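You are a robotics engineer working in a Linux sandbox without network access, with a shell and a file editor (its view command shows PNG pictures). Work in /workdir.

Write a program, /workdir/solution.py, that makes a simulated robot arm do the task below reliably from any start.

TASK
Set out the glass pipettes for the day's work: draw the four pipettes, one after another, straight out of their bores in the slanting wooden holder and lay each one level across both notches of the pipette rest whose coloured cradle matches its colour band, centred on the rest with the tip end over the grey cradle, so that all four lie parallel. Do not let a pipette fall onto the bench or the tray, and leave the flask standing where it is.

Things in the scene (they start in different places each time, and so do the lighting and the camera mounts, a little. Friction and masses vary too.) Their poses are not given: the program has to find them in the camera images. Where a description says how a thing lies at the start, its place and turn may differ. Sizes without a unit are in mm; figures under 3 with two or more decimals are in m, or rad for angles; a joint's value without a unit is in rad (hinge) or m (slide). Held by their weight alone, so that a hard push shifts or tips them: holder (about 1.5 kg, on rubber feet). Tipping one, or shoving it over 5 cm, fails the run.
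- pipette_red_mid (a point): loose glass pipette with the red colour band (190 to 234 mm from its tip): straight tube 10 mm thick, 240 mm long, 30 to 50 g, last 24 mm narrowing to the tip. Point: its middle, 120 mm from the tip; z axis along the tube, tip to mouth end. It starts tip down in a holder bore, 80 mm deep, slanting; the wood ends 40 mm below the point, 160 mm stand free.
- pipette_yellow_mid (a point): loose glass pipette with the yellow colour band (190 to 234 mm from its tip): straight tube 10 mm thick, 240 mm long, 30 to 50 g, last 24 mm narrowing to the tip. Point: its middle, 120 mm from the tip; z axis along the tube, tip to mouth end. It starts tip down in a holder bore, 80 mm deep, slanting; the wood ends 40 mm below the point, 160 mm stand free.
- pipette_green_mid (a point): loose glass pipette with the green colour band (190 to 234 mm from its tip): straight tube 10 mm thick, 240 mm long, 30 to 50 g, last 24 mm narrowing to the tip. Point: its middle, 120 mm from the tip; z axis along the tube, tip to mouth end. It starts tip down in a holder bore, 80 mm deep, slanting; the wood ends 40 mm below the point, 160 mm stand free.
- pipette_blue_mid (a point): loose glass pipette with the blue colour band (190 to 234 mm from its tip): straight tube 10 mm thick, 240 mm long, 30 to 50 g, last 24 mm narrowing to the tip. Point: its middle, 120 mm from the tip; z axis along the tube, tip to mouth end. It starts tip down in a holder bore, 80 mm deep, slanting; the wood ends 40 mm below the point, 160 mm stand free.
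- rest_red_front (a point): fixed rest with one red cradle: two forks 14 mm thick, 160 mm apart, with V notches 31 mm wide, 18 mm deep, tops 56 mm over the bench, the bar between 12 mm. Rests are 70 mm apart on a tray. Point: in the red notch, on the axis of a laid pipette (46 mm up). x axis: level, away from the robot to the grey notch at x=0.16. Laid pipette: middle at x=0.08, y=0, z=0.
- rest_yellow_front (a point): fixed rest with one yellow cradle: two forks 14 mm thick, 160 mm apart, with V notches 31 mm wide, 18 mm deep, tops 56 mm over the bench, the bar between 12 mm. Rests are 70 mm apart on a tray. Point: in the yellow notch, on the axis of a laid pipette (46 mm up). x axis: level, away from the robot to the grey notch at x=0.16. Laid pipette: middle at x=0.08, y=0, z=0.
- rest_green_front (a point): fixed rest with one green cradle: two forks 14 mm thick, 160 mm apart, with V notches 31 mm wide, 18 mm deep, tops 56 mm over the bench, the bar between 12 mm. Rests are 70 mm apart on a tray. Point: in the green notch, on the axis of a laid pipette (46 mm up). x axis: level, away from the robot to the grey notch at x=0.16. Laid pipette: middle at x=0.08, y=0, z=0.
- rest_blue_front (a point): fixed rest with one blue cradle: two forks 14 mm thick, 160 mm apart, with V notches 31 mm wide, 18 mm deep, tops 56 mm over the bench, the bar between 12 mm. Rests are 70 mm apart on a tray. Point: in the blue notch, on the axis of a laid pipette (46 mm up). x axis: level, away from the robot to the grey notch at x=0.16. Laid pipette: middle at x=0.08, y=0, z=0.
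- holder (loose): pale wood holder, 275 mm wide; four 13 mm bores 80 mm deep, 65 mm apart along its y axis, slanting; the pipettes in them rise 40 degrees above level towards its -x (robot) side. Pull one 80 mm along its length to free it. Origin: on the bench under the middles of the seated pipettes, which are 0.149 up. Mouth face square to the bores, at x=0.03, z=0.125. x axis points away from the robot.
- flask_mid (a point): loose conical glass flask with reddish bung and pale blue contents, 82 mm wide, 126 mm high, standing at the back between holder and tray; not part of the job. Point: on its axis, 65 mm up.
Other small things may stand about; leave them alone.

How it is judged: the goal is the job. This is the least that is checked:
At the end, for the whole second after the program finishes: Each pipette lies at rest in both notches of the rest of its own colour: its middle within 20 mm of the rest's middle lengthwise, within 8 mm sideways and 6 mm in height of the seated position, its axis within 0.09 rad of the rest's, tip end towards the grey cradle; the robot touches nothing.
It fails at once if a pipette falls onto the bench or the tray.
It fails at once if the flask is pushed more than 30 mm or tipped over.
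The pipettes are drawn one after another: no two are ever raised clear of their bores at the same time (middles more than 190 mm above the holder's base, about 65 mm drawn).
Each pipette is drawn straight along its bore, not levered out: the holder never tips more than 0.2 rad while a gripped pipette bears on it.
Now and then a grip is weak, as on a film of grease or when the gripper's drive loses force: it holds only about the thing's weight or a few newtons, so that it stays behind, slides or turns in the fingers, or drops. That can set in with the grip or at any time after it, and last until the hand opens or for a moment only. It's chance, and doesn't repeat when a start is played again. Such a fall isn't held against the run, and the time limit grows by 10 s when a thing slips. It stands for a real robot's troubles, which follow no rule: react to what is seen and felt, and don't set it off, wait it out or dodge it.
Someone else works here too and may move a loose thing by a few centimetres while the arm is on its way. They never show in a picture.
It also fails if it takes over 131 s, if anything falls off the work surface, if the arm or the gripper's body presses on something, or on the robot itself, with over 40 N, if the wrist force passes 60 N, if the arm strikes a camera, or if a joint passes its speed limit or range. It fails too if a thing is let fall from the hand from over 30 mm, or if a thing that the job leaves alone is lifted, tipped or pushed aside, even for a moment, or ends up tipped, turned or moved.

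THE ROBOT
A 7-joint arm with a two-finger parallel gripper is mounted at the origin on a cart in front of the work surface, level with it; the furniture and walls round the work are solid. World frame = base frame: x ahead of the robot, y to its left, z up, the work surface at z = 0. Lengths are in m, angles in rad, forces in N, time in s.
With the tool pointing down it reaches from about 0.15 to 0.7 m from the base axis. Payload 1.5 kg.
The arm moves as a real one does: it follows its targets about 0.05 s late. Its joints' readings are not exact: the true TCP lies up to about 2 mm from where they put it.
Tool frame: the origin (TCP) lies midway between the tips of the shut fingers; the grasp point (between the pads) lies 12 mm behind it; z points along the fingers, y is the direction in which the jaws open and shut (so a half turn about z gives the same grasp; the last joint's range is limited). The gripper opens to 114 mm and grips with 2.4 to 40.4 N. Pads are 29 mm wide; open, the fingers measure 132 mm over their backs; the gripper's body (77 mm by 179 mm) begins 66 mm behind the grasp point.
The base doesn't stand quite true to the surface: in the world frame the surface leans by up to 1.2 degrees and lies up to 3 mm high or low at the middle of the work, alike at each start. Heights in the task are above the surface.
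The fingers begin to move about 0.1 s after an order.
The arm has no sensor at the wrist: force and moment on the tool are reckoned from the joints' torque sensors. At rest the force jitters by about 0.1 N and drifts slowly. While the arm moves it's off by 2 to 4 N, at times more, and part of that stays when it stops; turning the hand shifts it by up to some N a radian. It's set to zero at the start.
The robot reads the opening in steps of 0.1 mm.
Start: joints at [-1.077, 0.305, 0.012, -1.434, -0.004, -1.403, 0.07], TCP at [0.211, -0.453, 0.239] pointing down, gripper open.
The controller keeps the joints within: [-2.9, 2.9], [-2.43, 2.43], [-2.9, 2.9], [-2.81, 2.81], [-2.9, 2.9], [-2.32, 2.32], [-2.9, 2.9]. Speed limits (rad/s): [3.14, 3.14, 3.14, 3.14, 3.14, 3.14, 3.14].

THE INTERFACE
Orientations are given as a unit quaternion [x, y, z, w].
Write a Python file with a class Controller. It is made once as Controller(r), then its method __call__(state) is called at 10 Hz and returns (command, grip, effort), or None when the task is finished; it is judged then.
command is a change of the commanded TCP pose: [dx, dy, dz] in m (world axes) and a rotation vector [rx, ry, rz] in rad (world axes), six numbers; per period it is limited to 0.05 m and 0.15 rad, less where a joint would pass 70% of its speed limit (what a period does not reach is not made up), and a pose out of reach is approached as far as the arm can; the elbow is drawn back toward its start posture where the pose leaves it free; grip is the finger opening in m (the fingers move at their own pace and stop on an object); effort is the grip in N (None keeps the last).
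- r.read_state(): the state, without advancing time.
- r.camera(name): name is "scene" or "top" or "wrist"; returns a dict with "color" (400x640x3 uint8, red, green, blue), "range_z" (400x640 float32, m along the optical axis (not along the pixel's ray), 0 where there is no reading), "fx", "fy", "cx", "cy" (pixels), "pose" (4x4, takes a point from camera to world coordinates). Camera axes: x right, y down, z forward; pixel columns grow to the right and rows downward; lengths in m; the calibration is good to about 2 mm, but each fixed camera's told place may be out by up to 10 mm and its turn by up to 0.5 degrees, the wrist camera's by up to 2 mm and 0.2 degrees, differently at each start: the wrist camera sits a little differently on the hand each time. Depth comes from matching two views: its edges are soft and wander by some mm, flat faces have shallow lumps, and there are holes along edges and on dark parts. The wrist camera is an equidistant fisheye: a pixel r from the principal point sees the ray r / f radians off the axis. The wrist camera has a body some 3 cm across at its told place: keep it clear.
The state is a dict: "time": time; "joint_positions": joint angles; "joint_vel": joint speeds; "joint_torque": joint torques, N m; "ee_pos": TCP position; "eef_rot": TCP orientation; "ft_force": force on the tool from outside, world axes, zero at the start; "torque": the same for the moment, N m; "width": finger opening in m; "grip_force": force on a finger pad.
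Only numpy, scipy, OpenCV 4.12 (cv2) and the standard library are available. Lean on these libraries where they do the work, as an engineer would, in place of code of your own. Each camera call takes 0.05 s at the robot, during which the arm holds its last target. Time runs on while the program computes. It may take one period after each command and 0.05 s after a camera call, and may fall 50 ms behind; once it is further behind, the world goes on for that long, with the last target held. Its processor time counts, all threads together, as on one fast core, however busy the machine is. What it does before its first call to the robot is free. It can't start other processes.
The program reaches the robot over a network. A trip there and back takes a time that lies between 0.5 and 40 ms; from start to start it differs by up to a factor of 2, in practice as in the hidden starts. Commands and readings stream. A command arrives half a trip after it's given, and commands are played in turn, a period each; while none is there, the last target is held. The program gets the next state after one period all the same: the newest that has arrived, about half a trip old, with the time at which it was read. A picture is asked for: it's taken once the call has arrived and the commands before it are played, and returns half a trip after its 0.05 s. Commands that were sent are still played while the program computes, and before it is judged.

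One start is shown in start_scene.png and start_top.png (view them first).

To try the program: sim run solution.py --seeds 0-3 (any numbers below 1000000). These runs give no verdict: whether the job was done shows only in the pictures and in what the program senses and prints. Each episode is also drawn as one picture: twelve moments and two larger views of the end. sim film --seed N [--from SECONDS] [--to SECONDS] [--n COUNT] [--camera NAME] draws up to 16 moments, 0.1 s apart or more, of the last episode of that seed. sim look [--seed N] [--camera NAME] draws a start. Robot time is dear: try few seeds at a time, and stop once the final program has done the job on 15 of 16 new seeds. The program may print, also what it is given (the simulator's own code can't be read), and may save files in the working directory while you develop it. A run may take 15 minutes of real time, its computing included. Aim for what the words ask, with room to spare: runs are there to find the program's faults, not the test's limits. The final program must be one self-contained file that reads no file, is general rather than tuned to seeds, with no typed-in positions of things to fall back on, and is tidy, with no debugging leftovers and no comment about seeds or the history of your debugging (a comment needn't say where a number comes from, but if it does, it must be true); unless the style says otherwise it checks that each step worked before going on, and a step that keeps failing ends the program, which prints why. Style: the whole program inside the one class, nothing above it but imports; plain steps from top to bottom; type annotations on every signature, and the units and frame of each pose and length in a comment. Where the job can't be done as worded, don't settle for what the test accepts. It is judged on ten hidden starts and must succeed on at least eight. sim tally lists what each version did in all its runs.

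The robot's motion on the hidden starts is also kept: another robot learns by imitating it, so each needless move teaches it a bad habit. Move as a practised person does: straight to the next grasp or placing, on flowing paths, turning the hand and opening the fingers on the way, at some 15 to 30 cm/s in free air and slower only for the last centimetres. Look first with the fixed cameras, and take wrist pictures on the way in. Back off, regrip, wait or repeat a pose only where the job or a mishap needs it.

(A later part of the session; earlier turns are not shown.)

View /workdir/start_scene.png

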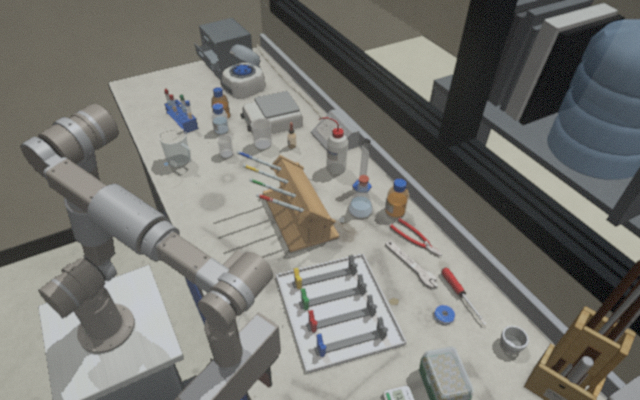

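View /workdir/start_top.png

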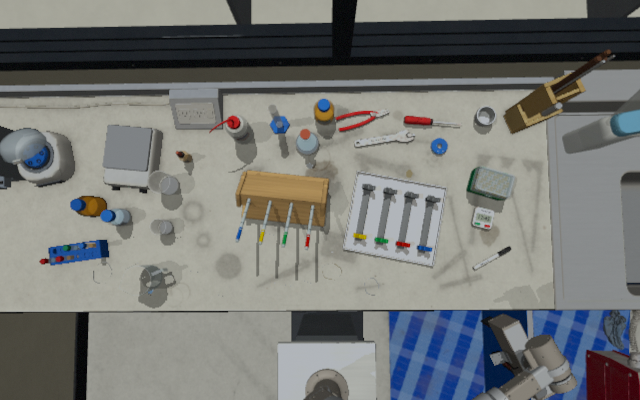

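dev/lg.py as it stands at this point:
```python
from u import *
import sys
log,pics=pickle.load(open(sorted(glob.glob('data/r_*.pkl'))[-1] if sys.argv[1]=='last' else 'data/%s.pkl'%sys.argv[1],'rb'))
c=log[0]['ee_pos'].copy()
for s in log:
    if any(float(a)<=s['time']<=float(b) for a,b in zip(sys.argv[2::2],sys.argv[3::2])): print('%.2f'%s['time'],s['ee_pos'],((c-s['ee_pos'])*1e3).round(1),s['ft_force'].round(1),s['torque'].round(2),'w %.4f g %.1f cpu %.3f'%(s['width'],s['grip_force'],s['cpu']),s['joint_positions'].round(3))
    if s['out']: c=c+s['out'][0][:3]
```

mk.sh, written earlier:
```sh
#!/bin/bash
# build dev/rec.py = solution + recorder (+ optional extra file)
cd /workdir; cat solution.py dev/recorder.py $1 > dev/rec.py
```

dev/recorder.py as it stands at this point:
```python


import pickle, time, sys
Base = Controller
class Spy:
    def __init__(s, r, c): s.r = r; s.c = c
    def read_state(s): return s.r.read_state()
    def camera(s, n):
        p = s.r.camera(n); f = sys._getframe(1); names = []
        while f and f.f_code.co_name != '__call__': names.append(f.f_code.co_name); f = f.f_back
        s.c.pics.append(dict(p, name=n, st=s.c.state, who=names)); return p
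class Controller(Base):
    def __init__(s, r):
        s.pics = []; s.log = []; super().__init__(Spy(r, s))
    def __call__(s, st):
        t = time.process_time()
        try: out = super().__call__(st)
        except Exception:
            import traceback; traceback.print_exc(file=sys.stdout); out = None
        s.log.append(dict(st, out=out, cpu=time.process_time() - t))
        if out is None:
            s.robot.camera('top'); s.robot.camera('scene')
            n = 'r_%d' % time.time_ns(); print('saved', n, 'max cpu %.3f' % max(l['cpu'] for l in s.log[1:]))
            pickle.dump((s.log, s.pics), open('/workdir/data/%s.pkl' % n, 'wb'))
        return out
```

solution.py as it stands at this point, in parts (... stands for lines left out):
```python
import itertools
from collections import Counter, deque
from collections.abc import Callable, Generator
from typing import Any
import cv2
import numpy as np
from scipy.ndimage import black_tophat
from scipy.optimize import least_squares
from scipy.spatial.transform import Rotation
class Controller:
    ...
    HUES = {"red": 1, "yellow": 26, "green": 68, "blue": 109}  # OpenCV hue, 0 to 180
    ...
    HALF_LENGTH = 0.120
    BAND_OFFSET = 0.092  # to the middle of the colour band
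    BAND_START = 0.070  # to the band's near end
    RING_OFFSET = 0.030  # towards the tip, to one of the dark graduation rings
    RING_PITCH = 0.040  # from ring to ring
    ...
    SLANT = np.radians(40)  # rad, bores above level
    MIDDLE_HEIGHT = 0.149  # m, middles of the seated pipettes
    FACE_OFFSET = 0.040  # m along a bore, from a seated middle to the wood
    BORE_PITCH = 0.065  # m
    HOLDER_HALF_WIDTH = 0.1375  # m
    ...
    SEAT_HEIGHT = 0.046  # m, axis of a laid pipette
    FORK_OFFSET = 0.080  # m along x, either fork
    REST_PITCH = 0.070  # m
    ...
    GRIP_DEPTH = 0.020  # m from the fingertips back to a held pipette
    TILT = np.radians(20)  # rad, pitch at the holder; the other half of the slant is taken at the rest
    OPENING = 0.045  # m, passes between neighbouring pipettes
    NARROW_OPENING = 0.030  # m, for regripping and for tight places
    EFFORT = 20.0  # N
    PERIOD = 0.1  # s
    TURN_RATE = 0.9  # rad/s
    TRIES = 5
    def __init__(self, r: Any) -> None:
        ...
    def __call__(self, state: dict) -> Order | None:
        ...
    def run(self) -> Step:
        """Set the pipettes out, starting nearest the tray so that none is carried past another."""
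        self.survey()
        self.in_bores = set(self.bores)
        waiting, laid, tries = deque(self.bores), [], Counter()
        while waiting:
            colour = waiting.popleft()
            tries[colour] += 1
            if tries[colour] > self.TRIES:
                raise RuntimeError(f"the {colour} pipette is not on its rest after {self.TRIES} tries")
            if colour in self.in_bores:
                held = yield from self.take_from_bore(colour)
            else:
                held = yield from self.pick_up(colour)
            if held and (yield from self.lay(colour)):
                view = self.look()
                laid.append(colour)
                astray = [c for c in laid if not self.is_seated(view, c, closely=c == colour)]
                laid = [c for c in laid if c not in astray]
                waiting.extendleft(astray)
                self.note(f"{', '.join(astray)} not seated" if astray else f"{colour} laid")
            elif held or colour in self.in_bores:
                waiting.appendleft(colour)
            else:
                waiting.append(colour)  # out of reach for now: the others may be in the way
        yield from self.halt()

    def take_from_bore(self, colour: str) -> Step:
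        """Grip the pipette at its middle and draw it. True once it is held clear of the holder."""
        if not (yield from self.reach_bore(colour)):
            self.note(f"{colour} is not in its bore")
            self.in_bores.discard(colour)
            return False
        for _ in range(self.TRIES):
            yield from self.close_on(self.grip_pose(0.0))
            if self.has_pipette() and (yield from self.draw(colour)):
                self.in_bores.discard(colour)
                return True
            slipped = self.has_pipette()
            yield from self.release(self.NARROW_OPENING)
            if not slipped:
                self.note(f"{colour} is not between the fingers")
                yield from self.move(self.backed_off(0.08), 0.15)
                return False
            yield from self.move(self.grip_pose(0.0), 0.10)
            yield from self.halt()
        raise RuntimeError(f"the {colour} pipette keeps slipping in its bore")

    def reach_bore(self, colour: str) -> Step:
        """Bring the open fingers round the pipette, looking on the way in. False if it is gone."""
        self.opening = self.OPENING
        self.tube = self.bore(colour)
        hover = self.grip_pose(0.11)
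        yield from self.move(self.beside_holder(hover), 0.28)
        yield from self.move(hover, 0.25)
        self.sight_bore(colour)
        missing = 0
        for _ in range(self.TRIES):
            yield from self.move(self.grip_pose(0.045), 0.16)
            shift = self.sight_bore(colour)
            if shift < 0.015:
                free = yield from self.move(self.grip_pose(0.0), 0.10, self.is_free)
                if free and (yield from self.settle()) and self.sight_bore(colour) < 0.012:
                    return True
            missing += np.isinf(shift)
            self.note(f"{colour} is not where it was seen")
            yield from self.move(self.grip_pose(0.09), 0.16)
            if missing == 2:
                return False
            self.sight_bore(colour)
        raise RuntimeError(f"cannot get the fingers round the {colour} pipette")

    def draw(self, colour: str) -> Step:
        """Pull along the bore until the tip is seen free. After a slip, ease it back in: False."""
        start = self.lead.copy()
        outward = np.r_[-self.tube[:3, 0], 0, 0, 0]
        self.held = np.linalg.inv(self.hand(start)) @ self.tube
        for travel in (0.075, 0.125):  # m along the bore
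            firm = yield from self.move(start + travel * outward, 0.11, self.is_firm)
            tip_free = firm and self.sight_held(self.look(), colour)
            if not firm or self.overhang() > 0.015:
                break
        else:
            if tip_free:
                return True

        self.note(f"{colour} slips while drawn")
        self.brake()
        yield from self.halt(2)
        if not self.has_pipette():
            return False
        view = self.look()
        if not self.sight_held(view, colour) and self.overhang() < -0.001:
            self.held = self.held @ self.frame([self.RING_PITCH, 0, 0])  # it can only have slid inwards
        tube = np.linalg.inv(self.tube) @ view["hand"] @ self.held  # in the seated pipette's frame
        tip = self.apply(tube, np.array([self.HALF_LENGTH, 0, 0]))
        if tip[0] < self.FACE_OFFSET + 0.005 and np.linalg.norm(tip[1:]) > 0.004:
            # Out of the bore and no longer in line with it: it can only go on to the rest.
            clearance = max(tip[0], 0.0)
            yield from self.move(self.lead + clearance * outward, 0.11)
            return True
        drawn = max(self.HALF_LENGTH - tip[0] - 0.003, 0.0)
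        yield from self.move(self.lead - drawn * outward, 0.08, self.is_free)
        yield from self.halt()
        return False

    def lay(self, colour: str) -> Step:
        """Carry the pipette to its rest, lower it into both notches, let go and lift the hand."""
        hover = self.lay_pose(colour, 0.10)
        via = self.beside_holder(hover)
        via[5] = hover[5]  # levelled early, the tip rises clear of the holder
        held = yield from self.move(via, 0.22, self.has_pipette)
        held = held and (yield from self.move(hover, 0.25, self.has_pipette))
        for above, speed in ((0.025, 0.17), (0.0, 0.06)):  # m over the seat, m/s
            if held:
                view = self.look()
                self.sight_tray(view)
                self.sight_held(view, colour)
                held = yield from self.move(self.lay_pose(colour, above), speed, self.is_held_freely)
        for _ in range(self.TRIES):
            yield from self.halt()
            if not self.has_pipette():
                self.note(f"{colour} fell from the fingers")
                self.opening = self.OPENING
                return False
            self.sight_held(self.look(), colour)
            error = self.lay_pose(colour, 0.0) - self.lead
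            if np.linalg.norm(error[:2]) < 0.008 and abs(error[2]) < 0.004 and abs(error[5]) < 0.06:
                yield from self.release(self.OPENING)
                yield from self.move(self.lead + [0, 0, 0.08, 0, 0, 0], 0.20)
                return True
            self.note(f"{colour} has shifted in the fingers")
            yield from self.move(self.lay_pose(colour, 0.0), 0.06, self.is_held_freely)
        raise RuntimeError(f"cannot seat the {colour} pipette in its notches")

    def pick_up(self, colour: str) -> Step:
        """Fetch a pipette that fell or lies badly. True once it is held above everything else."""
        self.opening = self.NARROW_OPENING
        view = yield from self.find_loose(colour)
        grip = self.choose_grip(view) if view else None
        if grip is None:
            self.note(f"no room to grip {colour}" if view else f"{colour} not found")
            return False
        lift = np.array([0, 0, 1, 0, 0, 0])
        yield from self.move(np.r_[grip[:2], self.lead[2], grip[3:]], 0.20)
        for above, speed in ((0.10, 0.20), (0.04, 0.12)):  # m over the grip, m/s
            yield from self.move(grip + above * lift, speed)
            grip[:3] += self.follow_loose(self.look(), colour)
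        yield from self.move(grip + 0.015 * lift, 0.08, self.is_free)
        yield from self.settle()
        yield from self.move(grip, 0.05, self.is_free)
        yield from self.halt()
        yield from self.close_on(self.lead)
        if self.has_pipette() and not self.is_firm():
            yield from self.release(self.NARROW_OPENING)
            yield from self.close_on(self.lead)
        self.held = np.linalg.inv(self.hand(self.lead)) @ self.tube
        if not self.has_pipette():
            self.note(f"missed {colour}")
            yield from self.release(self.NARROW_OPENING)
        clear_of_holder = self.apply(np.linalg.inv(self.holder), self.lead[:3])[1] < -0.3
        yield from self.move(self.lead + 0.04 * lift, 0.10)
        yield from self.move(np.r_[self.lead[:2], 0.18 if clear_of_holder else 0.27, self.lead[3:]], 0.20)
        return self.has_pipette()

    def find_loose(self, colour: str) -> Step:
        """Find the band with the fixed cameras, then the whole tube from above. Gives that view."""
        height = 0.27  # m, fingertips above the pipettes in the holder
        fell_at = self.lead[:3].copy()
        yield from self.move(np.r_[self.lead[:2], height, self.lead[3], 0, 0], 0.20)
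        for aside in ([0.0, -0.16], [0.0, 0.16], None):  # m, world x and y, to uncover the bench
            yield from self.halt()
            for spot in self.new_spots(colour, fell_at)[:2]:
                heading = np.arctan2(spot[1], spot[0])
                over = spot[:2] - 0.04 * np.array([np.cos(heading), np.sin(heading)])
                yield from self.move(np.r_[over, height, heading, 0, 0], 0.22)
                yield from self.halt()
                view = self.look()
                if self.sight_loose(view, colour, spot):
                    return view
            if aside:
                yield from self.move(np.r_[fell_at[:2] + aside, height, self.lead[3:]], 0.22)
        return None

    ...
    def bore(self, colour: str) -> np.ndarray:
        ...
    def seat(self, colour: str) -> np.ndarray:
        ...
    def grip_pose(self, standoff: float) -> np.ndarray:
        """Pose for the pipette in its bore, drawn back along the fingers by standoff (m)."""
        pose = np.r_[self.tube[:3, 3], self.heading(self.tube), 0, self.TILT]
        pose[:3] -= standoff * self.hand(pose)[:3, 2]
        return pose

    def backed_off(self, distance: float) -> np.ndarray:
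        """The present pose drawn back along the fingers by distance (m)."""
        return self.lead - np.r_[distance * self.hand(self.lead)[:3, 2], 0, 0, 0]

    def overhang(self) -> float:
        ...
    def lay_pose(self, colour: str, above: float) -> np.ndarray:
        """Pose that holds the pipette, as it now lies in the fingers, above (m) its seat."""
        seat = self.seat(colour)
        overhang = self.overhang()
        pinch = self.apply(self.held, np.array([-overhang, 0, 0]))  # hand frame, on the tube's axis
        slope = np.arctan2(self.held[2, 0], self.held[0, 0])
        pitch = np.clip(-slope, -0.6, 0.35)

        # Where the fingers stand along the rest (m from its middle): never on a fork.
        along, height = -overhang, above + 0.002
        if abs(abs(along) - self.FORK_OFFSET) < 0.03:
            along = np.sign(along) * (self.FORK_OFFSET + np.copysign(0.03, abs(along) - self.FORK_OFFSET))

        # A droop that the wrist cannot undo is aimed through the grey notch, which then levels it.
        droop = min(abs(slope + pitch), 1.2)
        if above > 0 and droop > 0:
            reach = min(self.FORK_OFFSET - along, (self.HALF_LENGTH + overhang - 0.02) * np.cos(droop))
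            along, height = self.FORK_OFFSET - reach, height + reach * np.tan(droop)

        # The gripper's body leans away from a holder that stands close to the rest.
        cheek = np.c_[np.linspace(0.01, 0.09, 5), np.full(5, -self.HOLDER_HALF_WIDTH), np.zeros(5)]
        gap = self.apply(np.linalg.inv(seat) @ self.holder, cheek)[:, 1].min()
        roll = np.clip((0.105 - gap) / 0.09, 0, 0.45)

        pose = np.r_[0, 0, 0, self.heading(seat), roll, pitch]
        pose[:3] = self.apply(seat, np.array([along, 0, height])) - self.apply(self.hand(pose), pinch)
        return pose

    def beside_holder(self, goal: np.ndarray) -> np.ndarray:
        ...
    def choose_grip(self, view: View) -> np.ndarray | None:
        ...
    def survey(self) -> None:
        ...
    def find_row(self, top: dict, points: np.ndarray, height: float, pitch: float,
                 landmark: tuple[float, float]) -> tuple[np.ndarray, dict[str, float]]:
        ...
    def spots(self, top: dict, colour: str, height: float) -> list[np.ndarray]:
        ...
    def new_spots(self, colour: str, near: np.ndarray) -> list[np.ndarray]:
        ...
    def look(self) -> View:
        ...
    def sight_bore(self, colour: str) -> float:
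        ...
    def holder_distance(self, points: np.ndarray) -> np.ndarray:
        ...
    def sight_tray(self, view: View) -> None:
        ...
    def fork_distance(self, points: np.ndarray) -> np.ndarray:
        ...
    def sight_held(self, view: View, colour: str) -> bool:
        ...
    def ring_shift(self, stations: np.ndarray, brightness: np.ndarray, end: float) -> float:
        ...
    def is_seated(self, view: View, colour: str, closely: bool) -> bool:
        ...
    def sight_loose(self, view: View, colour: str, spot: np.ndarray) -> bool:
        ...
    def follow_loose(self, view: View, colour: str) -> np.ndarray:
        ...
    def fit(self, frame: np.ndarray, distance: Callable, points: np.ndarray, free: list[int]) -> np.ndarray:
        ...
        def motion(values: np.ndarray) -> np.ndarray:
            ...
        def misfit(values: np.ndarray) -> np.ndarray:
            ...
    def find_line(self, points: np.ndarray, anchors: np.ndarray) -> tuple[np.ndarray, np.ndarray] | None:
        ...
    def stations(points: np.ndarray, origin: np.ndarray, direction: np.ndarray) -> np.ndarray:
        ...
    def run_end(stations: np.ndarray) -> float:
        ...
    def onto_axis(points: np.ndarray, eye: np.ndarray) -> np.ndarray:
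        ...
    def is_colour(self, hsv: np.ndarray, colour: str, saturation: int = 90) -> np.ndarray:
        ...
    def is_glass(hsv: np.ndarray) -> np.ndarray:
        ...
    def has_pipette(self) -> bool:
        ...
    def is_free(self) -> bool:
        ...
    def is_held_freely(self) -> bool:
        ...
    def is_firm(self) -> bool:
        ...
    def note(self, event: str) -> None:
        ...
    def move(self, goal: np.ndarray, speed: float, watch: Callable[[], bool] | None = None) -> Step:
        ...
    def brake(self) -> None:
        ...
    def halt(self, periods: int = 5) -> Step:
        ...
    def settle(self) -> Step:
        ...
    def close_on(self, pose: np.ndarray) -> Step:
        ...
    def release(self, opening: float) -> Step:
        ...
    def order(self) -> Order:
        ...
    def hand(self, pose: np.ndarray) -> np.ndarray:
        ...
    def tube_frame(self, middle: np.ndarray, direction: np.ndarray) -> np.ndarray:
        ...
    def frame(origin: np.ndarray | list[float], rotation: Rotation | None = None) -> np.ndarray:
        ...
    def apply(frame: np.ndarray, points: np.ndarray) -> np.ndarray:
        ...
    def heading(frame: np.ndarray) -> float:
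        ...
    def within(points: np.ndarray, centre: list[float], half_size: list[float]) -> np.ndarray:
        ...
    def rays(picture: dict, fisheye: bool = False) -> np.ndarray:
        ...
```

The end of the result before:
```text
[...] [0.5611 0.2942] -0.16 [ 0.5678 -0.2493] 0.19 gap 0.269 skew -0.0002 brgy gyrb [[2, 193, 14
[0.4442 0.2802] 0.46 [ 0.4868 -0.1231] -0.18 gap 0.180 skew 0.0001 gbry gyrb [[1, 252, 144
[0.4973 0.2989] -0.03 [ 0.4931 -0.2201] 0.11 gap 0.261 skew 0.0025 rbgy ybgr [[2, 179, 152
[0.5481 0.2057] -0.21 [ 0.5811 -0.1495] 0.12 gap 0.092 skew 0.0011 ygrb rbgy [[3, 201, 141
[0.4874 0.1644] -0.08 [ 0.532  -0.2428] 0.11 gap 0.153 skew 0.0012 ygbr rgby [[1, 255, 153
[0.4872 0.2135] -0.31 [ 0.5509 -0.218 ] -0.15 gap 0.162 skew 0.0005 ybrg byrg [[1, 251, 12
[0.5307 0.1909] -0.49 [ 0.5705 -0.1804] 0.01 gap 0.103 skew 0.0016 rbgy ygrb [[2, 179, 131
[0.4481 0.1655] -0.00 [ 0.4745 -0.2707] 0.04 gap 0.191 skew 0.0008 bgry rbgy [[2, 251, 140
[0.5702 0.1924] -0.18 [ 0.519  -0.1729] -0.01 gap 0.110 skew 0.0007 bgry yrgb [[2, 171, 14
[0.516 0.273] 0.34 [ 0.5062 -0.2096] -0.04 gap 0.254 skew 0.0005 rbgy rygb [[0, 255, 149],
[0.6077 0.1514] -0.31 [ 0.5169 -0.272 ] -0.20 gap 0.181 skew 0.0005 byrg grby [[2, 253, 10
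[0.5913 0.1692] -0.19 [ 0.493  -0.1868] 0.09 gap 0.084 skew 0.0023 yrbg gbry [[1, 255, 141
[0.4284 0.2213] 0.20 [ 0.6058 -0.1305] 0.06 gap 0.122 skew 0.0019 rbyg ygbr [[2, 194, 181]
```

```bash
cd /workdir; python3 - <<'E'
s=open('solution.py').read()
def rep(a,b):
    global s
    assert s.count(a)==1,a
    s=s.replace(a,b)
rep('''        """Pose for the pipette in its bore, drawn back along the fingers by standoff (m)."""
        pose = np.r_[self.tube[:3, 3], self.heading(self.tube), 0, self.TILT]
        pose[:3] -= standoff * self.hand(pose)[:3, 2]
        return pose

    def backed_off(self, distance: float) -> np.ndarray:
        """The present pose drawn back along the fingers by distance (m)."""
        return self.lead - np.r_[distance * self.hand(self.lead)[:3, 2], 0, 0, 0]
''','''        """Pose for the pipette in its bore, standoff (m) above its middle."""
        return self.in_reach(np.r_[self.tube[:3, 3] + [0, 0, standoff], self.heading(self.tube), 0, self.TILT])

    def in_reach(self, pose: np.ndarray) -> np.ndarray:
        """The pose, pitched just enough that the arm need not stretch out fully."""
        for change in sorted(np.linspace(-0.6, 0.6, 41), key=abs):
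            pitched = pose + [0, 0, 0, 0, 0, change]
            wrist = self.apply(self.hand(pitched), np.array([0, 0, -self.WRIST_DISTANCE]))
            if np.linalg.norm(wrist - [0, 0, self.SHOULDER_HEIGHT]) < self.ARM_REACH:
                return pitched
        raise RuntimeError(f"{pose[:3].round(2)} is out of reach")
''')
rep("self.backed_off(0.08)","self.grip_pose(0.115)")
rep("self.grip_pose(0.11)","self.grip_pose(0.115)")
rep("self.grip_pose(0.045)","self.grip_pose(0.05)")
rep("    # Hand\n","    # Arm and hand\n    SHOULDER_HEIGHT = 0.20  # m\n    ARM_REACH = 0.785  # m, shoulder to wrist with the elbow still well bent\n    WRIST_DISTANCE = 0.30  # m behind the hand frame's origin\n")
rep("yield from self.close_on(self.grip_pose(0.0))","yield from self.close_on(np.r_[self.tube[:3, 3], self.heading(self.tube), self.lead[4:]])")
rep('''            self.sight_held(self.look(), colour)
            error = self.lay_pose(colour, 0.0) - self.lead
            if np.linalg.norm(error[:2]) < 0.008 and abs(error[2]) < 0.004 and abs(error[5]) < 0.06:
''','''            view = self.look()
            self.sight_held(view, colour)
            goal = self.lay_pose(colour, 0.0)
            error = goal[:3] - view["hand"][:3, 3]
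            if np.linalg.norm(error[:2]) < 0.007 and abs(error[2]) < 0.005 and abs(goal[5] - self.lead[5]) < 0.06:
''')
rep('''            self.note(f"{colour} has shifted in the fingers")
            yield from self.move(self.lay_pose(colour, 0.0), 0.06, self.is_held_freely)
''','''            self.note(f"{colour} is not yet on its seat")
            yield from self.settle()
            yield from self.move(goal, 0.06, self.has_pipette)
''')
rep("pitch = np.clip(-slope, -0.6, 0.35)","steepest = np.interp(np.linalg.norm(seat[:2, 3]), [0.48, 0.58], [0.45, 0.6])  # keeps the wrist bent\n        pitch = np.clip(-slope, -steepest, 0.35)")
rep("self.move(np.r_[grip[:2], self.lead[2], grip[3:]], 0.20)","self.move(self.in_reach(np.r_[grip[:2], self.lead[2], grip[3:]]), 0.20)")
rep('''        yield from self.move(np.r_[self.lead[:2], 0.18 if clear_of_holder else 0.27, self.lead[3:]], 0.20)
''','''        height = 0.18 if clear_of_holder else 0.27
        yield from self.move(self.in_reach(np.r_[self.lead[:2], height, self.lead[3:]]), 0.20)
''')
rep("self.move(np.r_[self.lead[:2], height, self.lead[3], 0, 0], 0.20)","self.move(self.in_reach(np.r_[self.lead[:2], height, self.lead[3], 0, 0]), 0.20)")
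rep("self.move(np.r_[over, height, heading, 0, 0], 0.22)","self.move(self.in_reach(np.r_[over, height, heading, 0, 0]), 0.22)")
rep("self.move(np.r_[fell_at[:2] + aside, height, self.lead[3:]], 0.22)","self.move(self.in_reach(np.r_[fell_at[:2] + aside, height, self.lead[3:]]), 0.22)")
open('solution.py','w').write(s)
E
cat > dev/recorder.py <<'E'


import pickle, time, sys
Base = Controller
class Spy:
    def __init__(s, r, c): s.r = r; s.c = c
    def read_state(s): return s.r.read_state()
    def camera(s, n):
        p = s.r.camera(n); f = sys._getframe(1); names = []
        while f and f.f_code.co_name != '__call__': names.append(f.f_code.co_name); f = f.f_back
        s.c.pics.append(dict(p, name=n, st=s.c.state, who=names)); return p
class Controller(Base):
    def __init__(s, r):
        s.pics = []; s.log = []; s.weak = False; super().__init__(Spy(r, s))
    def is_seated(s, view, colour, closely):
        ok = super().is_seated(view, colour, closely)
        if closely: print('        held overhang %.1f slope %.1f roll %.2f pitch %.2f' % (s.overhang()*1e3, np.degrees(np.arctan2(s.held[2,0], s.held[0,0])), s.lead[4], s.lead[5]))
        return ok
    def __call__(s, st):
        t = time.process_time()
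        weak = s.opening == 0 and .006 < st['width'] < .0115 and st['grip_force'] < 10 and len(s.log) > 2 and s.log[-1]['width'] < .0115
        if weak != s.weak: print('   (%.1f weak=%s force %.1f width %.4f)' % (st['time'], weak, st['grip_force'], st['width']))
        s.weak = weak
        try: out = super().__call__(st)
        except Exception:
            import traceback; traceback.print_exc(file=sys.stdout); out = None
        s.log.append(dict(st, out=out, cpu=time.process_time() - t))
        if out is None:
            n = 'r_%d' % time.time_ns(); print('saved', n, 'max cpu %.3f' % max(l['cpu'] for l in s.log[1:]), 'q6', np.round([f([l['joint_positions'][5] for l in s.log]) for f in (min, max)], 2), 'q4 %.2f' % max(l['joint_positions'][3] for l in s.log))
            for k in range(0, len(s.pics), 30): pickle.dump((s.log, s.pics[k:k+30]), open('/workdir/data/%s_%03d.part' % (n, k), 'wb'))
        return out
E
cat >> dev/u.py <<'E'
def load(n):
    fs=sorted(glob.glob('/workdir/data/r_*%s_*.part'%n));L=[pickle.load(open(f,'rb')) for f in fs]
    return L[0][0],[p for l in L for p in l[1]]
E
sed -i "s/^log,pics=pickle.load.*sys.argv.*/log,pics=load(sys.argv[1])/" dev/lg.py dev/sheet.py
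df -h /workdir | tail -1; dev/mk.sh; time sim run dev/rec.py --seeds 1-4
```

```text
/dev/vda        252G  2.8G   79G   4% /
seed 1: ran (47.02 s, 0.12 s of it while the program computed)
  peaks (forces smoothed over 0.04 s; joint_speed as a share of its limit): {'wrist_N': 5.68, 'joint_speed': 0.44}
  printed:
            held overhang 1.1 slope 19.9 roll 0.00 pitch -0.35
     10.9 s  red laid
            held overhang 1.2 slope 20.1 roll 0.00 pitch -0.35
     20.6 s  green laid
       (24.9 weak=True force 5.2 width 0.0097)
     24.9 s  yellow slips while drawn
       (25.9 weak=False force 5.2 width 0.0096)
            held overhang 2.0 slope 19.9 roll 0.00 pitch -0.35
     32.4 s  yellow laid
       (36.7 weak=True force 4.7 width 0.0098)
     36.7 s  blue slips while drawn
       (37.7 weak=False force 1.2 width 0.0099)
            held overhang 2.4 slope 21.5 roll 0.00 pitch -0.38
     45.1 s  blue laid
    saved r_1799223973074381775 max cpu 0.183 q6 [-1.97 -0.49] q4 -0.57
seed 2: ran (44.0 s, 0.12 s of it while the program computed)
  peaks (forces smoothed over 0.04 s; joint_speed as a share of its limit): {'wrist_N': 5.67, 'joint_speed': 0.46}
  printed:
            held overhang -0.4 slope 19.8 roll 0.00 pitch -0.34
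      9.9 s  blue laid
            held overhang -0.4 slope 19.8 roll 0.00 pitch -0.34
     18.9 s  red laid
            held overhang 1.2 slope 19.8 roll 0.00 pitch -0.34
     28.9 s  yellow laid
       (33.7 weak=True force 2.7 width 0.0098)
     33.7 s  green slips while drawn
       (34.7 weak=False force 1.5 width 0.0099)
            held overhang 2.6 slope 19.7 roll 0.00 pitch -0.34
     42.1 s  green laid
    saved r_1799223997020626200 max cpu 0.141 q6 [-1.79 -0.53] q4 -0.95
seed 3: ran (42.87 s, 0.09 s of it while the program computed)
  peaks (forces smoothed over 0.04 s; joint_speed as a share of its limit): {'wrist_N': 5.12, 'joint_speed': 0.45}
  printed:
       (5.0 weak=True force 5.0 width 0.0098)
      5.0 s  yellow slips while drawn
       (6.0 weak=False force 3.0 width 0.0098)
            held overhang 0.4 slope 20.0 roll 0.00 pitch -0.35
     12.3 s  yellow laid
            held overhang 2.1 slope 20.2 roll 0.00 pitch -0.35
     21.2 s  blue laid
            held overhang 3.4 slope 20.2 roll 0.00 pitch -0.35
     31.1 s  red laid
            held overhang 2.8 slope 19.8 roll 0.00 pitch -0.34
     41.0 s  green laid
    saved r_1799223960629516069 max cpu 0.124 q6 [-1.95 -0.42] q4 -0.60
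seed 4: ran (42.72 s, 0.07 s of it while the program computed)
  peaks (forces smoothed over 0.04 s; joint_speed as a share of its limit): {'wrist_N': 5.52, 'joint_speed': 0.44}
  printed:
            held overhang 0.3 slope 19.9 roll 0.00 pitch -0.34
     10.0 s  yellow laid
            held overhang 0.8 slope 20.2 roll 0.00 pitch -0.34
     19.6 s  red laid
            held overhang 1.9 slope 19.8 roll 0.00 pitch -0.34
     29.7 s  green laid
            held overhang 1.8 slope 19.9 roll 0.00 pitch -0.34
     40.8 s  blue laid
    saved r_1799223964903984168 max cpu 0.185 q6 [-1.89 -0.44] q4 -0.76
seed 1 drawn, picture: /workdir/pics/film_34_1.png
seed 2 drawn, picture: /workdir/pics/film_34_2.png
seed 3 drawn, picture: /workdir/pics/film_34_3.png
seed 4 drawn, picture: /workdir/pics/film_34_4.png
4 run

real	3m26.822s
user	0m0.044s
sys	0m0.017s
```

View /workdir/pics/film_34_1.png

```bash
cd /workdir; python3 dev/lg.py 381775 22.8 33 | cut -c1-130
```

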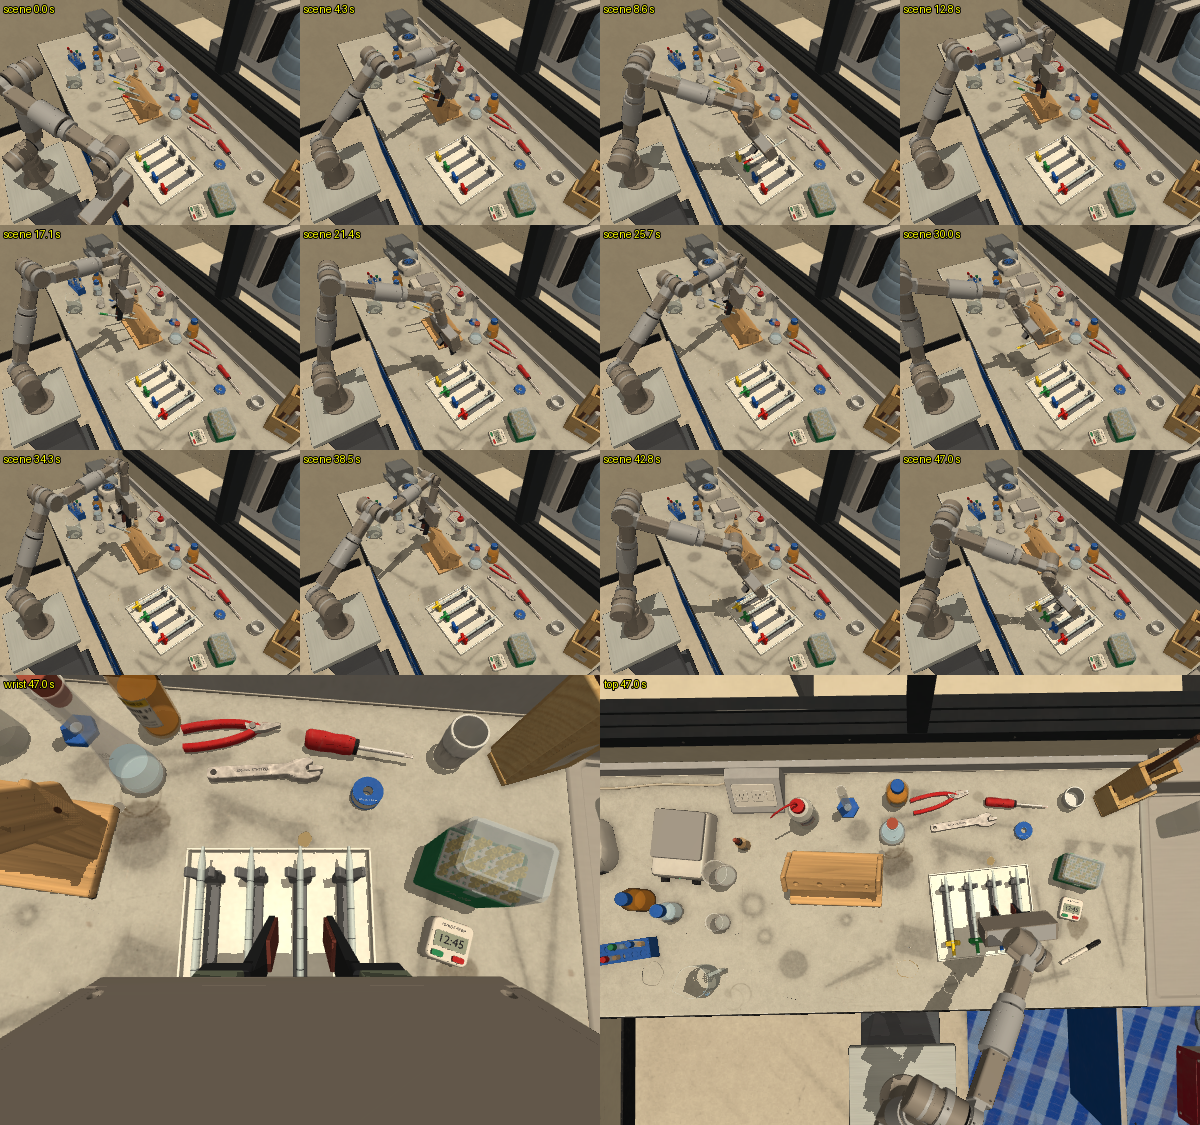

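```text
22.87 [0.5891 0.2219 0.224 ] [  0.1   2.9 -12.8] [2.8 4.8 0.2] [ 0.25 -0.3   0.35] w 0.0450 g 0.0 cpu 0.060 [ 0.3    0.838  0.204 
23.04 [0.5882 0.2243 0.2116] [  0.4   0.6 -15.5] [0.3 3.7 2.8] [ 0.16 -0.18  0.3 ] w 0.0450 g 0.0 cpu 0.000 [ 0.298  0.869  0.213 
23.14 [0.5884 0.2257 0.1974] [ -0.3  -0.6 -15. ] [ 3.1  4.  -0.1] [ 0.19 -0.41  0.3 ] w 0.0450 g 0.0 cpu 0.002 [ 0.294  0.887  0.2
23.24 [0.588  0.2245 0.1823] [ -0.1   0.7 -12.4] [ 1.9  3.7 -1.3] [ 0.21 -0.3   0.26] w 0.0450 g 0.0 cpu 0.001 [ 0.288  0.903  0.2
23.34 [0.5881 0.2223 0.1692] [ -0.3   3.  -10.4] [ 1.5  4.2 -1. ] [ 0.23 -0.3   0.3 ] w 0.0450 g 0.0 cpu 0.000 [ 0.281  0.913  0.2
23.44 [0.5885 0.2209 0.1579] [-0.6  4.7 -8.9] [ 2.4  3.6 -0.9] [ 0.19 -0.37  0.34] w 0.0450 g 0.0 cpu 0.000 [ 0.279  0.918  0.22  
23.54 [0.5868 0.2248 0.1486] [ 1.2  1.  -7.6] [ 2.   4.9 -1. ] [ 0.3  -0.33  0.33] w 0.0450 g 0.0 cpu 0.000 [ 0.279  0.92   0.219 
23.64 [0.5865 0.2256 0.1413] [ 1.6  0.3 -6.2] [ 2.6  2.8 -0.9] [ 0.16 -0.38  0.28] w 0.0450 g 0.0 cpu 0.000 [ 0.281  0.921  0.216 
23.74 [0.5863 0.2259 0.1359] [ 1.8  0.1 -4.8] [ 1.2  3.3 -0.9] [ 0.19 -0.3   0.22] w 0.0450 g 0.0 cpu 0.000 [ 0.281  0.923  0.215 
23.84 [0.5865 0.2254 0.1326] [ 1.7  0.6 -3.4] [ 3.5  2.2 -0. ] [ 0.1  -0.47  0.22] w 0.0450 g 0.0 cpu 0.000 [ 0.28   0.924  0.214 
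23.94 [0.5869 0.2243 0.1312] [ 1.2  1.8 -2. ] [ 2.6  4.3 -1.9] [ 0.28 -0.27  0.35] w 0.0450 g 0.0 cpu 0.000 [ 0.278  0.924  0.214 
24.04 [0.5871 0.2239 0.1312] [ 1.1  2.2 -2. ] [ 1.8  4.1 -1.4] [ 0.27 -0.26  0.3 ] w 0.0450 g 0.0 cpu 0.067 [ 0.278  0.924  0.214 
24.23 [0.5872 0.2237 0.1312] [ 1.   2.4 -2. ] [ 1.2  4.2 -0.5] [ 0.25 -0.3   0.29] w 0.0450 g 0.0 cpu 0.001 [ 0.278  0.924  0.214 
24.32 [0.5873 0.2233 0.1312] [ 1.   2.8 -2. ] [ 1.3  3.9 -0.5] [ 0.22 -0.29  0.3 ] w 0.0404 g 0.0 cpu 0.000 [ 0.278  0.924  0.213 
24.43 [0.5873 0.2234 0.131 ] [ 1.1  2.6 -1.8] [ 1.2  4.1 -0.9] [ 0.22 -0.28  0.29] w 0.0300 g 0.0 cpu 0.000 [ 0.278  0.924  0.214 
24.52 [0.587  0.2236 0.1308] [ 1.4  2.4 -1.6] [ 2.   3.9 -1.3] [ 0.24 -0.28  0.3 ] w 0.0189 g 0.0 cpu 0.000 [ 0.278  0.925  0.215 
24.62 [0.5868 0.2237 0.1306] [ 1.7  2.3 -1.4] [ 2.7  3.4 -0.6] [ 0.19 -0.33  0.3 ] w 0.0094 g 20.0 cpu 0.000 [ 0.278  0.925  0.216
24.73 [0.5868 0.2237 0.1306] [ 1.8  2.4 -1.4] [ 2.6  3.8 -0. ] [ 0.19 -0.39  0.34] w 0.0094 g 20.0 cpu 0.000 [ 0.278  0.925  0.217
24.82 [0.5867 0.2237 0.1306] [0.2 2.4 0. ] [ 2.5  3.8 -0.6] [ 0.18 -0.35  0.32] w 0.0095 g 11.2 cpu 0.000 [ 0.278  0.925  0.217 -0
24.93 [0.5855 0.2237 0.1299] [-1.9  2.5  3.5] [ 3.7  3.7 -2.4] [ 0.23 -0.43  0.31] w 0.0097 g 5.2 cpu 0.000 [ 0.278  0.923  0.217 
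25.02 [0.5821 0.225  0.1322] [1.5 1.2 1.1] [ 1.9  3.2 -0.7] [ 0.22 -0.27  0.24] w 0.0096 g 5.2 cpu 0.000 [ 0.278  0.915  0.217 -0.
25.12 [0.582  0.2255 0.1329] [1.6 0.8 0.4] [ 2.9  4.1 -1.2] [ 0.22 -0.38  0.34] w 0.0096 g 5.2 cpu 0.088 [ 0.279  0.913  0.217 -0.
25.31 [0.5821 0.2252 0.1343] [ 1.5  1.1 -1. ] [ 2.8  4.2 -1.1] [ 0.24 -0.38  0.34] w 0.0096 g 5.2 cpu 0.000 [ 0.279  0.91   0.217 
25.41 [0.5822 0.2249 0.1349] [ 1.4  1.3 -1.5] [ 1.9  3.1 -1.7] [ 0.21 -0.32  0.25] w 0.0096 g 5.2 cpu 0.001 [ 0.279  0.909  0.217 
25.51 [0.5822 0.2249 0.1352] [ 1.4  1.3 -1.8] [ 2.3  3.9 -2. ] [ 0.24 -0.3   0.31] w 0.0096 g 5.2 cpu 0.000 [ 0.279  0.908  0.217 
25.61 [0.5823 0.2247 0.1353] [ 1.3  1.5 -2. ] [ 2.6  3.7 -1.9] [ 0.22 -0.34  0.29] w 0.0096 g 5.2 cpu 0.000 [ 0.279  0.908  0.217 
25.71 [0.5823 0.2246 0.1353] [ 1.3  1.6 -2. ] [ 3.3  4.3 -2.1] [ 0.27 -0.35  0.36] w 0.0096 g 5.2 cpu 0.000 [ 0.279  0.908  0.217 
25.81 [0.5823 0.2246 0.1353] [ 1.3  1.6 -2. ] [ 3.1  4.2 -1.9] [ 0.26 -0.34  0.35] w 0.0096 g 5.2 cpu 0.000 [ 0.279  0.908  0.217 
25.91 [0.5824 0.2245 0.1353] [ 1.3  1.7 -2. ] [ 2.8  4.5 -2.2] [ 0.3  -0.32  0.37] w 0.0096 g 5.2 cpu 0.000 [ 0.279  0.908  0.217 
26.01 [0.5824 0.2244 0.1355] [ 1.2  1.8 -2.2] [ 3.3  3.4 -1.4] [ 0.2  -0.35  0.3 ] w 0.0142 g 0.0 cpu 0.000 [ 0.279  0.908  0.217 
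26.11 [0.5824 0.2244 0.1355] [ 1.2  1.8 -2.2] [ 3.1  2.8 -2. ] [ 0.2  -0.3   0.24] w 0.0246 g 0.0 cpu 0.000 [ 0.279  0.908  0.217 
26.21 [0.5824 0.2243 0.1355] [ 2.2  1.9 -3. ] [ 2.8  4.  -2. ] [ 0.27 -0.24  0.34] w 0.0294 g 0.0 cpu 0.000 [ 0.279  0.908  0.217 
26.31 [0.5826 0.2245 0.1357] [ 3.   1.7 -4. ] [ 3.5  3.  -2. ] [ 0.21 -0.34  0.28] w 0.0299 g 0.0 cpu 0.000 [ 0.279  0.908  0.218 
26.41 [0.5839 0.2248 0.1366] [ 2.7  1.3 -5.7] [ 1.7  1.9 -1.8] [ 0.15 -0.2   0.17] w 0.0300 g 0.0 cpu 0.001 [ 0.279  0.909  0.22  
26.51 [0.585  0.2252 0.1353] [ 2.6  0.8 -5.2] [ 1.6  3.3 -2.1] [ 0.23 -0.21  0.23] w 0.0300 g 0.0 cpu 0.001 [ 0.279  0.914  0.221 
26.61 [0.5861 0.2253 0.1334] [ 2.5  0.8 -4.2] [ 2.4  3.7 -0.5] [ 0.2  -0.35  0.29] w 0.0300 g 0.0 cpu 0.000 [ 0.278  0.919  0.222 
26.71 [0.587  0.2249 0.1319] [ 1.6  1.1 -2.7] [ 2.   3.8 -0.4] [ 0.21 -0.35  0.28] w 0.0300 g 0.0 cpu 0.000 [ 0.278  0.923  0.222 
26.81 [0.5871 0.2247 0.1315] [ 1.5  1.3 -2.3] [ 2.   2.6 -0. ] [ 0.14 -0.37  0.2 ] w 0.0300 g 0.0 cpu 0.000 [ 0.277  0.924  0.223 
26.91 [0.5872 0.2246 0.1314] [ 1.4  1.5 -2.2] [ 2.   2.8 -0.6] [ 0.15 -0.33  0.22] w 0.0254 g 0.0 cpu 0.000 [ 0.277  0.924  0.223 
27.01 [0.5872 0.2245 0.1312] [ 1.3  1.5 -2.1] [ 1.8  3.1 -1.5] [ 0.21 -0.28  0.25] w 0.0150 g 0.0 cpu 0.000 [ 0.277  0.925  0.223 
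27.11 [0.5872 0.2243 0.1312] [ 1.3  1.7 -2. ] [ 2.5  2.4 -1. ] [ 0.12 -0.3   0.21] w 0.0094 g 20.0 cpu 0.000 [ 0.276  0.925  0.223
27.21 [0.5872 0.2243 0.1312] [ 1.3  1.7 -2. ] [ 2.4  2.2 -1.1] [ 0.11 -0.3   0.22] w 0.0094 g 20.0 cpu 0.000 [ 0.276  0.925  0.223
27.31 [0.5872 0.2243 0.1312] [-0.3  1.8 -0.7] [ 2.4  2.3 -1.3] [ 0.15 -0.28  0.2 ] w 0.0094 g 20.0 cpu 0.000 [ 0.276  0.925  0.223
27.41 [0.5869 0.2242 0.1309] [-3.3  2.   2.4] [ 3.8  4.5 -0.9] [ 0.34 -0.55  0.27] w 0.0094 g 20.0 cpu 0.000 [ 0.276  0.922  0.223
27.51 [0.5837 0.223  0.1332] [-5.   3.5  4.3] [ 4.7  4.  -1.2] [ 0.28 -0.75  0.3 ] w 0.0094 g 20.0 cpu 0.000 [ 0.276  0.909  0.221
27.61 [0.5769 0.2231 0.1388] [-4.7  3.7  4.1] [ 4.6  3.5 -0.8] [ 0.21 -0.66  0.31] w 0.0094 g 20.0 cpu 0.000 [ 0.277  0.889  0.218
27.71 [0.569  0.2239 0.1456] [-5.1  3.2  4.3] [ 3.4  4.5 -1.1] [ 0.26 -0.54  0.34] w 0.0094 g 20.0 cpu 0.000 [ 0.28   0.864  0.214
27.81 [0.5602 0.2248 0.1532] [-4.4  2.7  3.6] [ 2.9  4.  -1.7] [ 0.23 -0.39  0.34] w 0.0094 g 20.0 cpu 0.000 [ 0.284  0.837  0.21 
27.91 [0.5516 0.2262 0.1603] [-4.   1.7  3.3] [ 2.4  3.9 -2.1] [ 0.22 -0.35  0.32] w 0.0094 g 20.0 cpu 0.066 [ 0.287  0.811  0.205
28.09 [0.5435 0.2274 0.1667] [-4.1  0.9  3.8] [ 4.8  3.5 -3.3] [ 0.21 -0.55  0.34] w 0.0094 g 20.0 cpu 0.000 [ 0.295  0.786  0.201
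28.19 [0.535  0.2277 0.1737] [-3.5  0.9  3.4] [ 2.9  5.  -1.9] [ 0.36 -0.32  0.29] w 0.0094 g 20.0 cpu 0.000 [ 0.294  0.763  0.198
28.29 [0.5285 0.2252 0.1811] [-4.9  3.7  2.6] [ 3.3  3.2 -2.1] [ 0.23 -0.35  0.32] w 0.0094 g 20.0 cpu 0.000 [ 0.298  0.739  0.194
28.39 [0.5196 0.228  0.1881] [-3.8  1.3  2.2] [ 4.   1.9 -2.3] [ 0.15 -0.38  0.22] w 0.0094 g 20.0 cpu 0.000 [ 0.302  0.716  0.191
28.49 [0.5116 0.229  0.1946] [-3.4  0.7  2.1] [ 2.4  3.  -1.8] [ 0.22 -0.31  0.24] w 0.0094 g 20.0 cpu 0.046 [ 0.308  0.694  0.189
28.68 [0.504  0.2305 0.1993] [-1.3 -5.1  2. ] [ 2.9  5.  -3.8] [ 0.37 -0.39  0.25] w 0.0094 g 20.0 cpu 0.000 [ 0.315  0.672  0.185
28.77 [0.4993 0.2239 0.2033] [ 0.1 -7.3  0.9] [ 3.6  3.6 -0.9] [ 0.23 -0.42  0.26] w 0.0094 g 20.0 cpu 0.000 [ 0.314  0.641  0.175
28.88 [0.4963 0.2147 0.2061] [  2.  -11.6  -0.8] [ 3.1  4.9 -1.9] [ 0.29 -0.3   0.36] w 0.0094 g 20.0 cpu 0.000 [ 0.312  0.602  0.
28.98 [0.4955 0.2009 0.2069] [  4.  -16.   -2.2] [2.7 4.1 0.4] [ 0.21 -0.4   0.28] w 0.0094 g 20.0 cpu 0.000 [ 0.307  0.556  0.143
29.07 [0.4973 0.1816 0.206 ] [  5.5 -19.3  -3.6] [ 1.6  4.1 -1.1] [ 0.22 -0.17  0.27] w 0.0094 g 20.0 cpu 0.001 [ 0.297  0.505  0.
29.18 [0.5005 0.1582 0.2041] [  5.6 -18.5  -3.9] [ 2.1  2.8 -1.2] [ 0.13 -0.13  0.27] w 0.0094 g 20.0 cpu 0.000 [ 0.283  0.45   0.
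29.27 [0.5041 0.1343 0.2021] [  5.3 -17.3  -3.9] [1.2 3.2 0.5] [ 0.09 -0.16  0.27] w 0.0094 g 20.0 cpu 0.000 [ 0.267  0.399  0.069
29.38 [0.5075 0.1099 0.2001] [  5.2 -15.6  -3.9] [2.2 3.2 0.2] [ 0.05 -0.1   0.34] w 0.0094 g 20.0 cpu 0.000 [ 0.25   0.35   0.044
29.48 [0.5087 0.0875 0.1979] [  7.4 -15.7  -3.6] [ 0.5  4.6 -0.1] [0.1  0.06 0.4 ] w 0.0094 g 20.0 cpu 0.000 [ 0.232  0.305  0.02 
29.57 [0.5122 0.065  0.196 ] [  7.2 -15.8  -3.5] [ 0.5  3.7 -0.9] [0.08 0.15 0.3 ] w 0.0094 g 20.0 cpu 0.000 [ 0.212  0.263 -0.003
29.68 [0.5152 0.0423 0.1939] [  7.3 -15.9  -4.8] [0.1 5.4 0.5] [0.02 0.12 0.48] w 0.0094 g 20.0 cpu 0.000 [ 0.188  0.227 -0.026 -1
29.77 [0.518  0.0203 0.19  ] [  7.3 -17.1  -5.9] [-0.   4.9  0.1] [0.03 0.21 0.41] w 0.0094 g 20.0 cpu 0.000 [ 0.156  0.204 -0.045
29.88 [ 0.5207 -0.0018  0.1844] [  7.1 -18.6  -7. ] [-1.4  4.3 -0.6] [0.01 0.27 0.33] w 0.0094 g 20.0 cpu 0.000 [ 0.117  0.195 -0.
29.98 [ 0.5231 -0.0248  0.1782] [  7.  -19.5  -9.2] [-1.5  3.7 -0.3] [0.02 0.33 0.29] w 0.0094 g 20.0 cpu 0.000 [ 0.068  0.196 -0.
30.07 [ 0.5261 -0.049   0.1712] [  6.1 -19.5 -12.2] [0.9 3.2 1.7] [-0.03  0.14  0.29] w 0.0094 g 20.0 cpu 0.000 [ 0.014  0.208 -0.
30.18 [ 0.5271 -0.0728  0.16  ] [  7.2 -19.9 -11.1] [1.1 4.2 0.7] [-0.02  0.16  0.36] w 0.0094 g 20.0 cpu 0.142 [-0.045  0.232 -0.
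30.35 [ 0.529  -0.0989  0.1492] [  7.  -13.1 -12.1] [2.9 4.6 2.3] [ 0.05 -0.06  0.38] w 0.0094 g 20.0 cpu 0.000 [-0.106  0.258 -0.
30.45 [ 0.5316 -0.113   0.137 ] [  5.7 -13.6 -13.4] [0.5 4.8 0.9] [-0.1   0.21  0.46] w 0.0094 g 20.0 cpu 0.000 [-0.149  0.285 -0.
30.55 [ 0.5323 -0.1351  0.1246] [  5.9  -1.2 -16.3] [-0.8  0.3  0.3] [-0.32  0.34  0.18] w 0.0094 g 20.0 cpu 0.001 [-0.19   0.312 
30.65 [ 0.5352 -0.1408  0.1096] [  3.5  -0.3 -18.3] [1.  3.4 2. ] [-0.12  0.06  0.33] w 0.0094 g 20.0 cpu 0.061 [-0.217  0.338 -0.
30.82 [ 0.5387 -0.1433  0.0929] [  0.1   2.2 -17.9] [3.7 3.2 2.7] [-0.11 -0.04  0.34] w 0.0094 g 20.0 cpu 0.000 [-0.232  0.364 -0.
30.93 [ 0.5371 -0.1416  0.076 ] [  1.8   0.5 -14.8] [0.4 4.1 0.1] [0.01 0.2  0.33] w 0.0094 g 20.0 cpu 0.000 [-0.238  0.387 -0.038
31.02 [ 0.5373 -0.1418  0.0627] [  1.5   0.7 -12.7] [ 0.1  3.3 -0.7] [-0.02  0.28  0.28] w 0.0094 g 20.0 cpu 0.000 [-0.244  0.407 
31.12 [ 0.5376 -0.1421  0.0515] [  1.2   0.9 -10.3] [-0.2  2.6  0.8] [-0.03  0.13  0.21] w 0.0094 g 20.0 cpu 0.000 [-0.249  0.424 
31.23 [ 0.5373 -0.1422  0.0428] [ 1.5  1.1 -6.6] [0.5 3.3 0.3] [-0.04  0.18  0.28] w 0.0094 g 20.0 cpu 0.000 [-0.254  0.437 -0.018
31.32 [ 0.5375 -0.1425  0.0378] [ 1.2  1.4 -5.4] [-0.2  3.5 -0.8] [0.01 0.29 0.27] w 0.0094 g 20.0 cpu 0.000 [-0.258  0.445 -0.014
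31.43 [ 0.5374 -0.1426  0.034 ] [ 1.3  1.5 -4.2] [0.6 3.5 1.7] [-0.05  0.07  0.3 ] w 0.0094 g 20.0 cpu 0.000 [-0.26   0.451 -0.011
31.52 [ 0.5373 -0.1427  0.0317] [ 1.3  1.5 -3.1] [-0.1  3.4 -0.2] [-0.01  0.23  0.29] w 0.0094 g 20.0 cpu 0.000 [-0.262  0.455 -0.
31.62 [ 0.5373 -0.1427  0.0307] [ 1.3  1.6 -2.1] [-0.9  3.9  1.5] [-0.05  0.09  0.31] w 0.0094 g 20.0 cpu 0.066 [-0.263  0.456 -0.
31.81 [ 0.5375 -0.1427  0.0307] [ 1.2  1.6 -2.1] [-1.2  4.2  0.8] [-0.06  0.16  0.33] w 0.0094 g 20.0 cpu 0.000 [-0.264  0.456 -0.
31.91 [ 0.5376 -0.1428  0.0307] [ 1.1  1.6 -2.1] [-0.6  4.7  0.6] [-0.02  0.16  0.37] w 0.0140 g 0.0 cpu 0.000 [-0.265  0.456 -0.0
32.01 [ 0.5375 -0.1426  0.0306] [ 1.2  1.5 -1.9] [-0.1  5.   1.2] [-0.05  0.14  0.42] w 0.0244 g 0.0 cpu 0.000 [-0.265  0.456 -0.0
32.11 [ 0.5371 -0.1427  0.0305] [1.5 1.5 2.2] [0.5 3.9 0.6] [-0.02  0.15  0.34] w 0.0356 g 0.0 cpu 0.000 [-0.266  0.456 -0.004 -1.
32.21 [ 0.5341 -0.1414  0.032 ] [4.6 0.2 8.6] [-0.2  3.4 -0.2] [-0.02  0.21  0.28] w 0.0436 g 0.0 cpu 0.000 [-0.265  0.451 -0.004 
32.31 [ 0.5345 -0.1417  0.0417] [ 4.2  0.5 10.9] [-0.3  4.5  0.4] [-0.03  0.18  0.37] w 0.0449 g 0.0 cpu 0.001 [-0.262  0.436 -0.0
32.41 [ 0.5356 -0.1424  0.0564] [ 3.1  1.2 12.2] [1.  4.6 0.7] [-0.02  0.16  0.38] w 0.0450 g 0.0 cpu 0.062 [-0.257  0.414 -0.015 
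32.59 [ 0.5343 -0.1414  0.0731] [ 5.   5.1 14.2] [-1.3  2.  -2.3] [-0.05  0.37  0.2 ] w 0.0450 g 0.0 cpu 0.000 [-0.247  0.389 -0.0
32.69 [ 0.5367 -0.1364  0.092 ] [ 3.9  9.6 12.5] [-1.1  2.7  0.6] [-0.07  0.14  0.25] w 0.0450 g 0.0 cpu 0.000 [-0.223  0.364 -0.0
32.79 [ 0.5384 -0.1255  0.1096] [ 4.1 13.  11. ] [ 0.8  3.  -0.2] [-0.05  0.25  0.29] w 0.0450 g 0.0 cpu 0.000 [-0.187  0.343 -0.0
32.89 [ 0.5406 -0.1097  0.1253] [ 4.5 16.4  9.9] [0.1 2.  0.2] [-0.05  0.21  0.19] w 0.0450 g 0.0 cpu 0.000 [-0.141  0.327 -0.054 
32.99 [ 0.5434 -0.0891  0.1395] [ 4.9 19.8  8.9] [-0.3  2.7 -0.3] [-0.01  0.24  0.25] w 0.0450 g 0.0 cpu 0.000 [-0.089  0.318 -0.0
```

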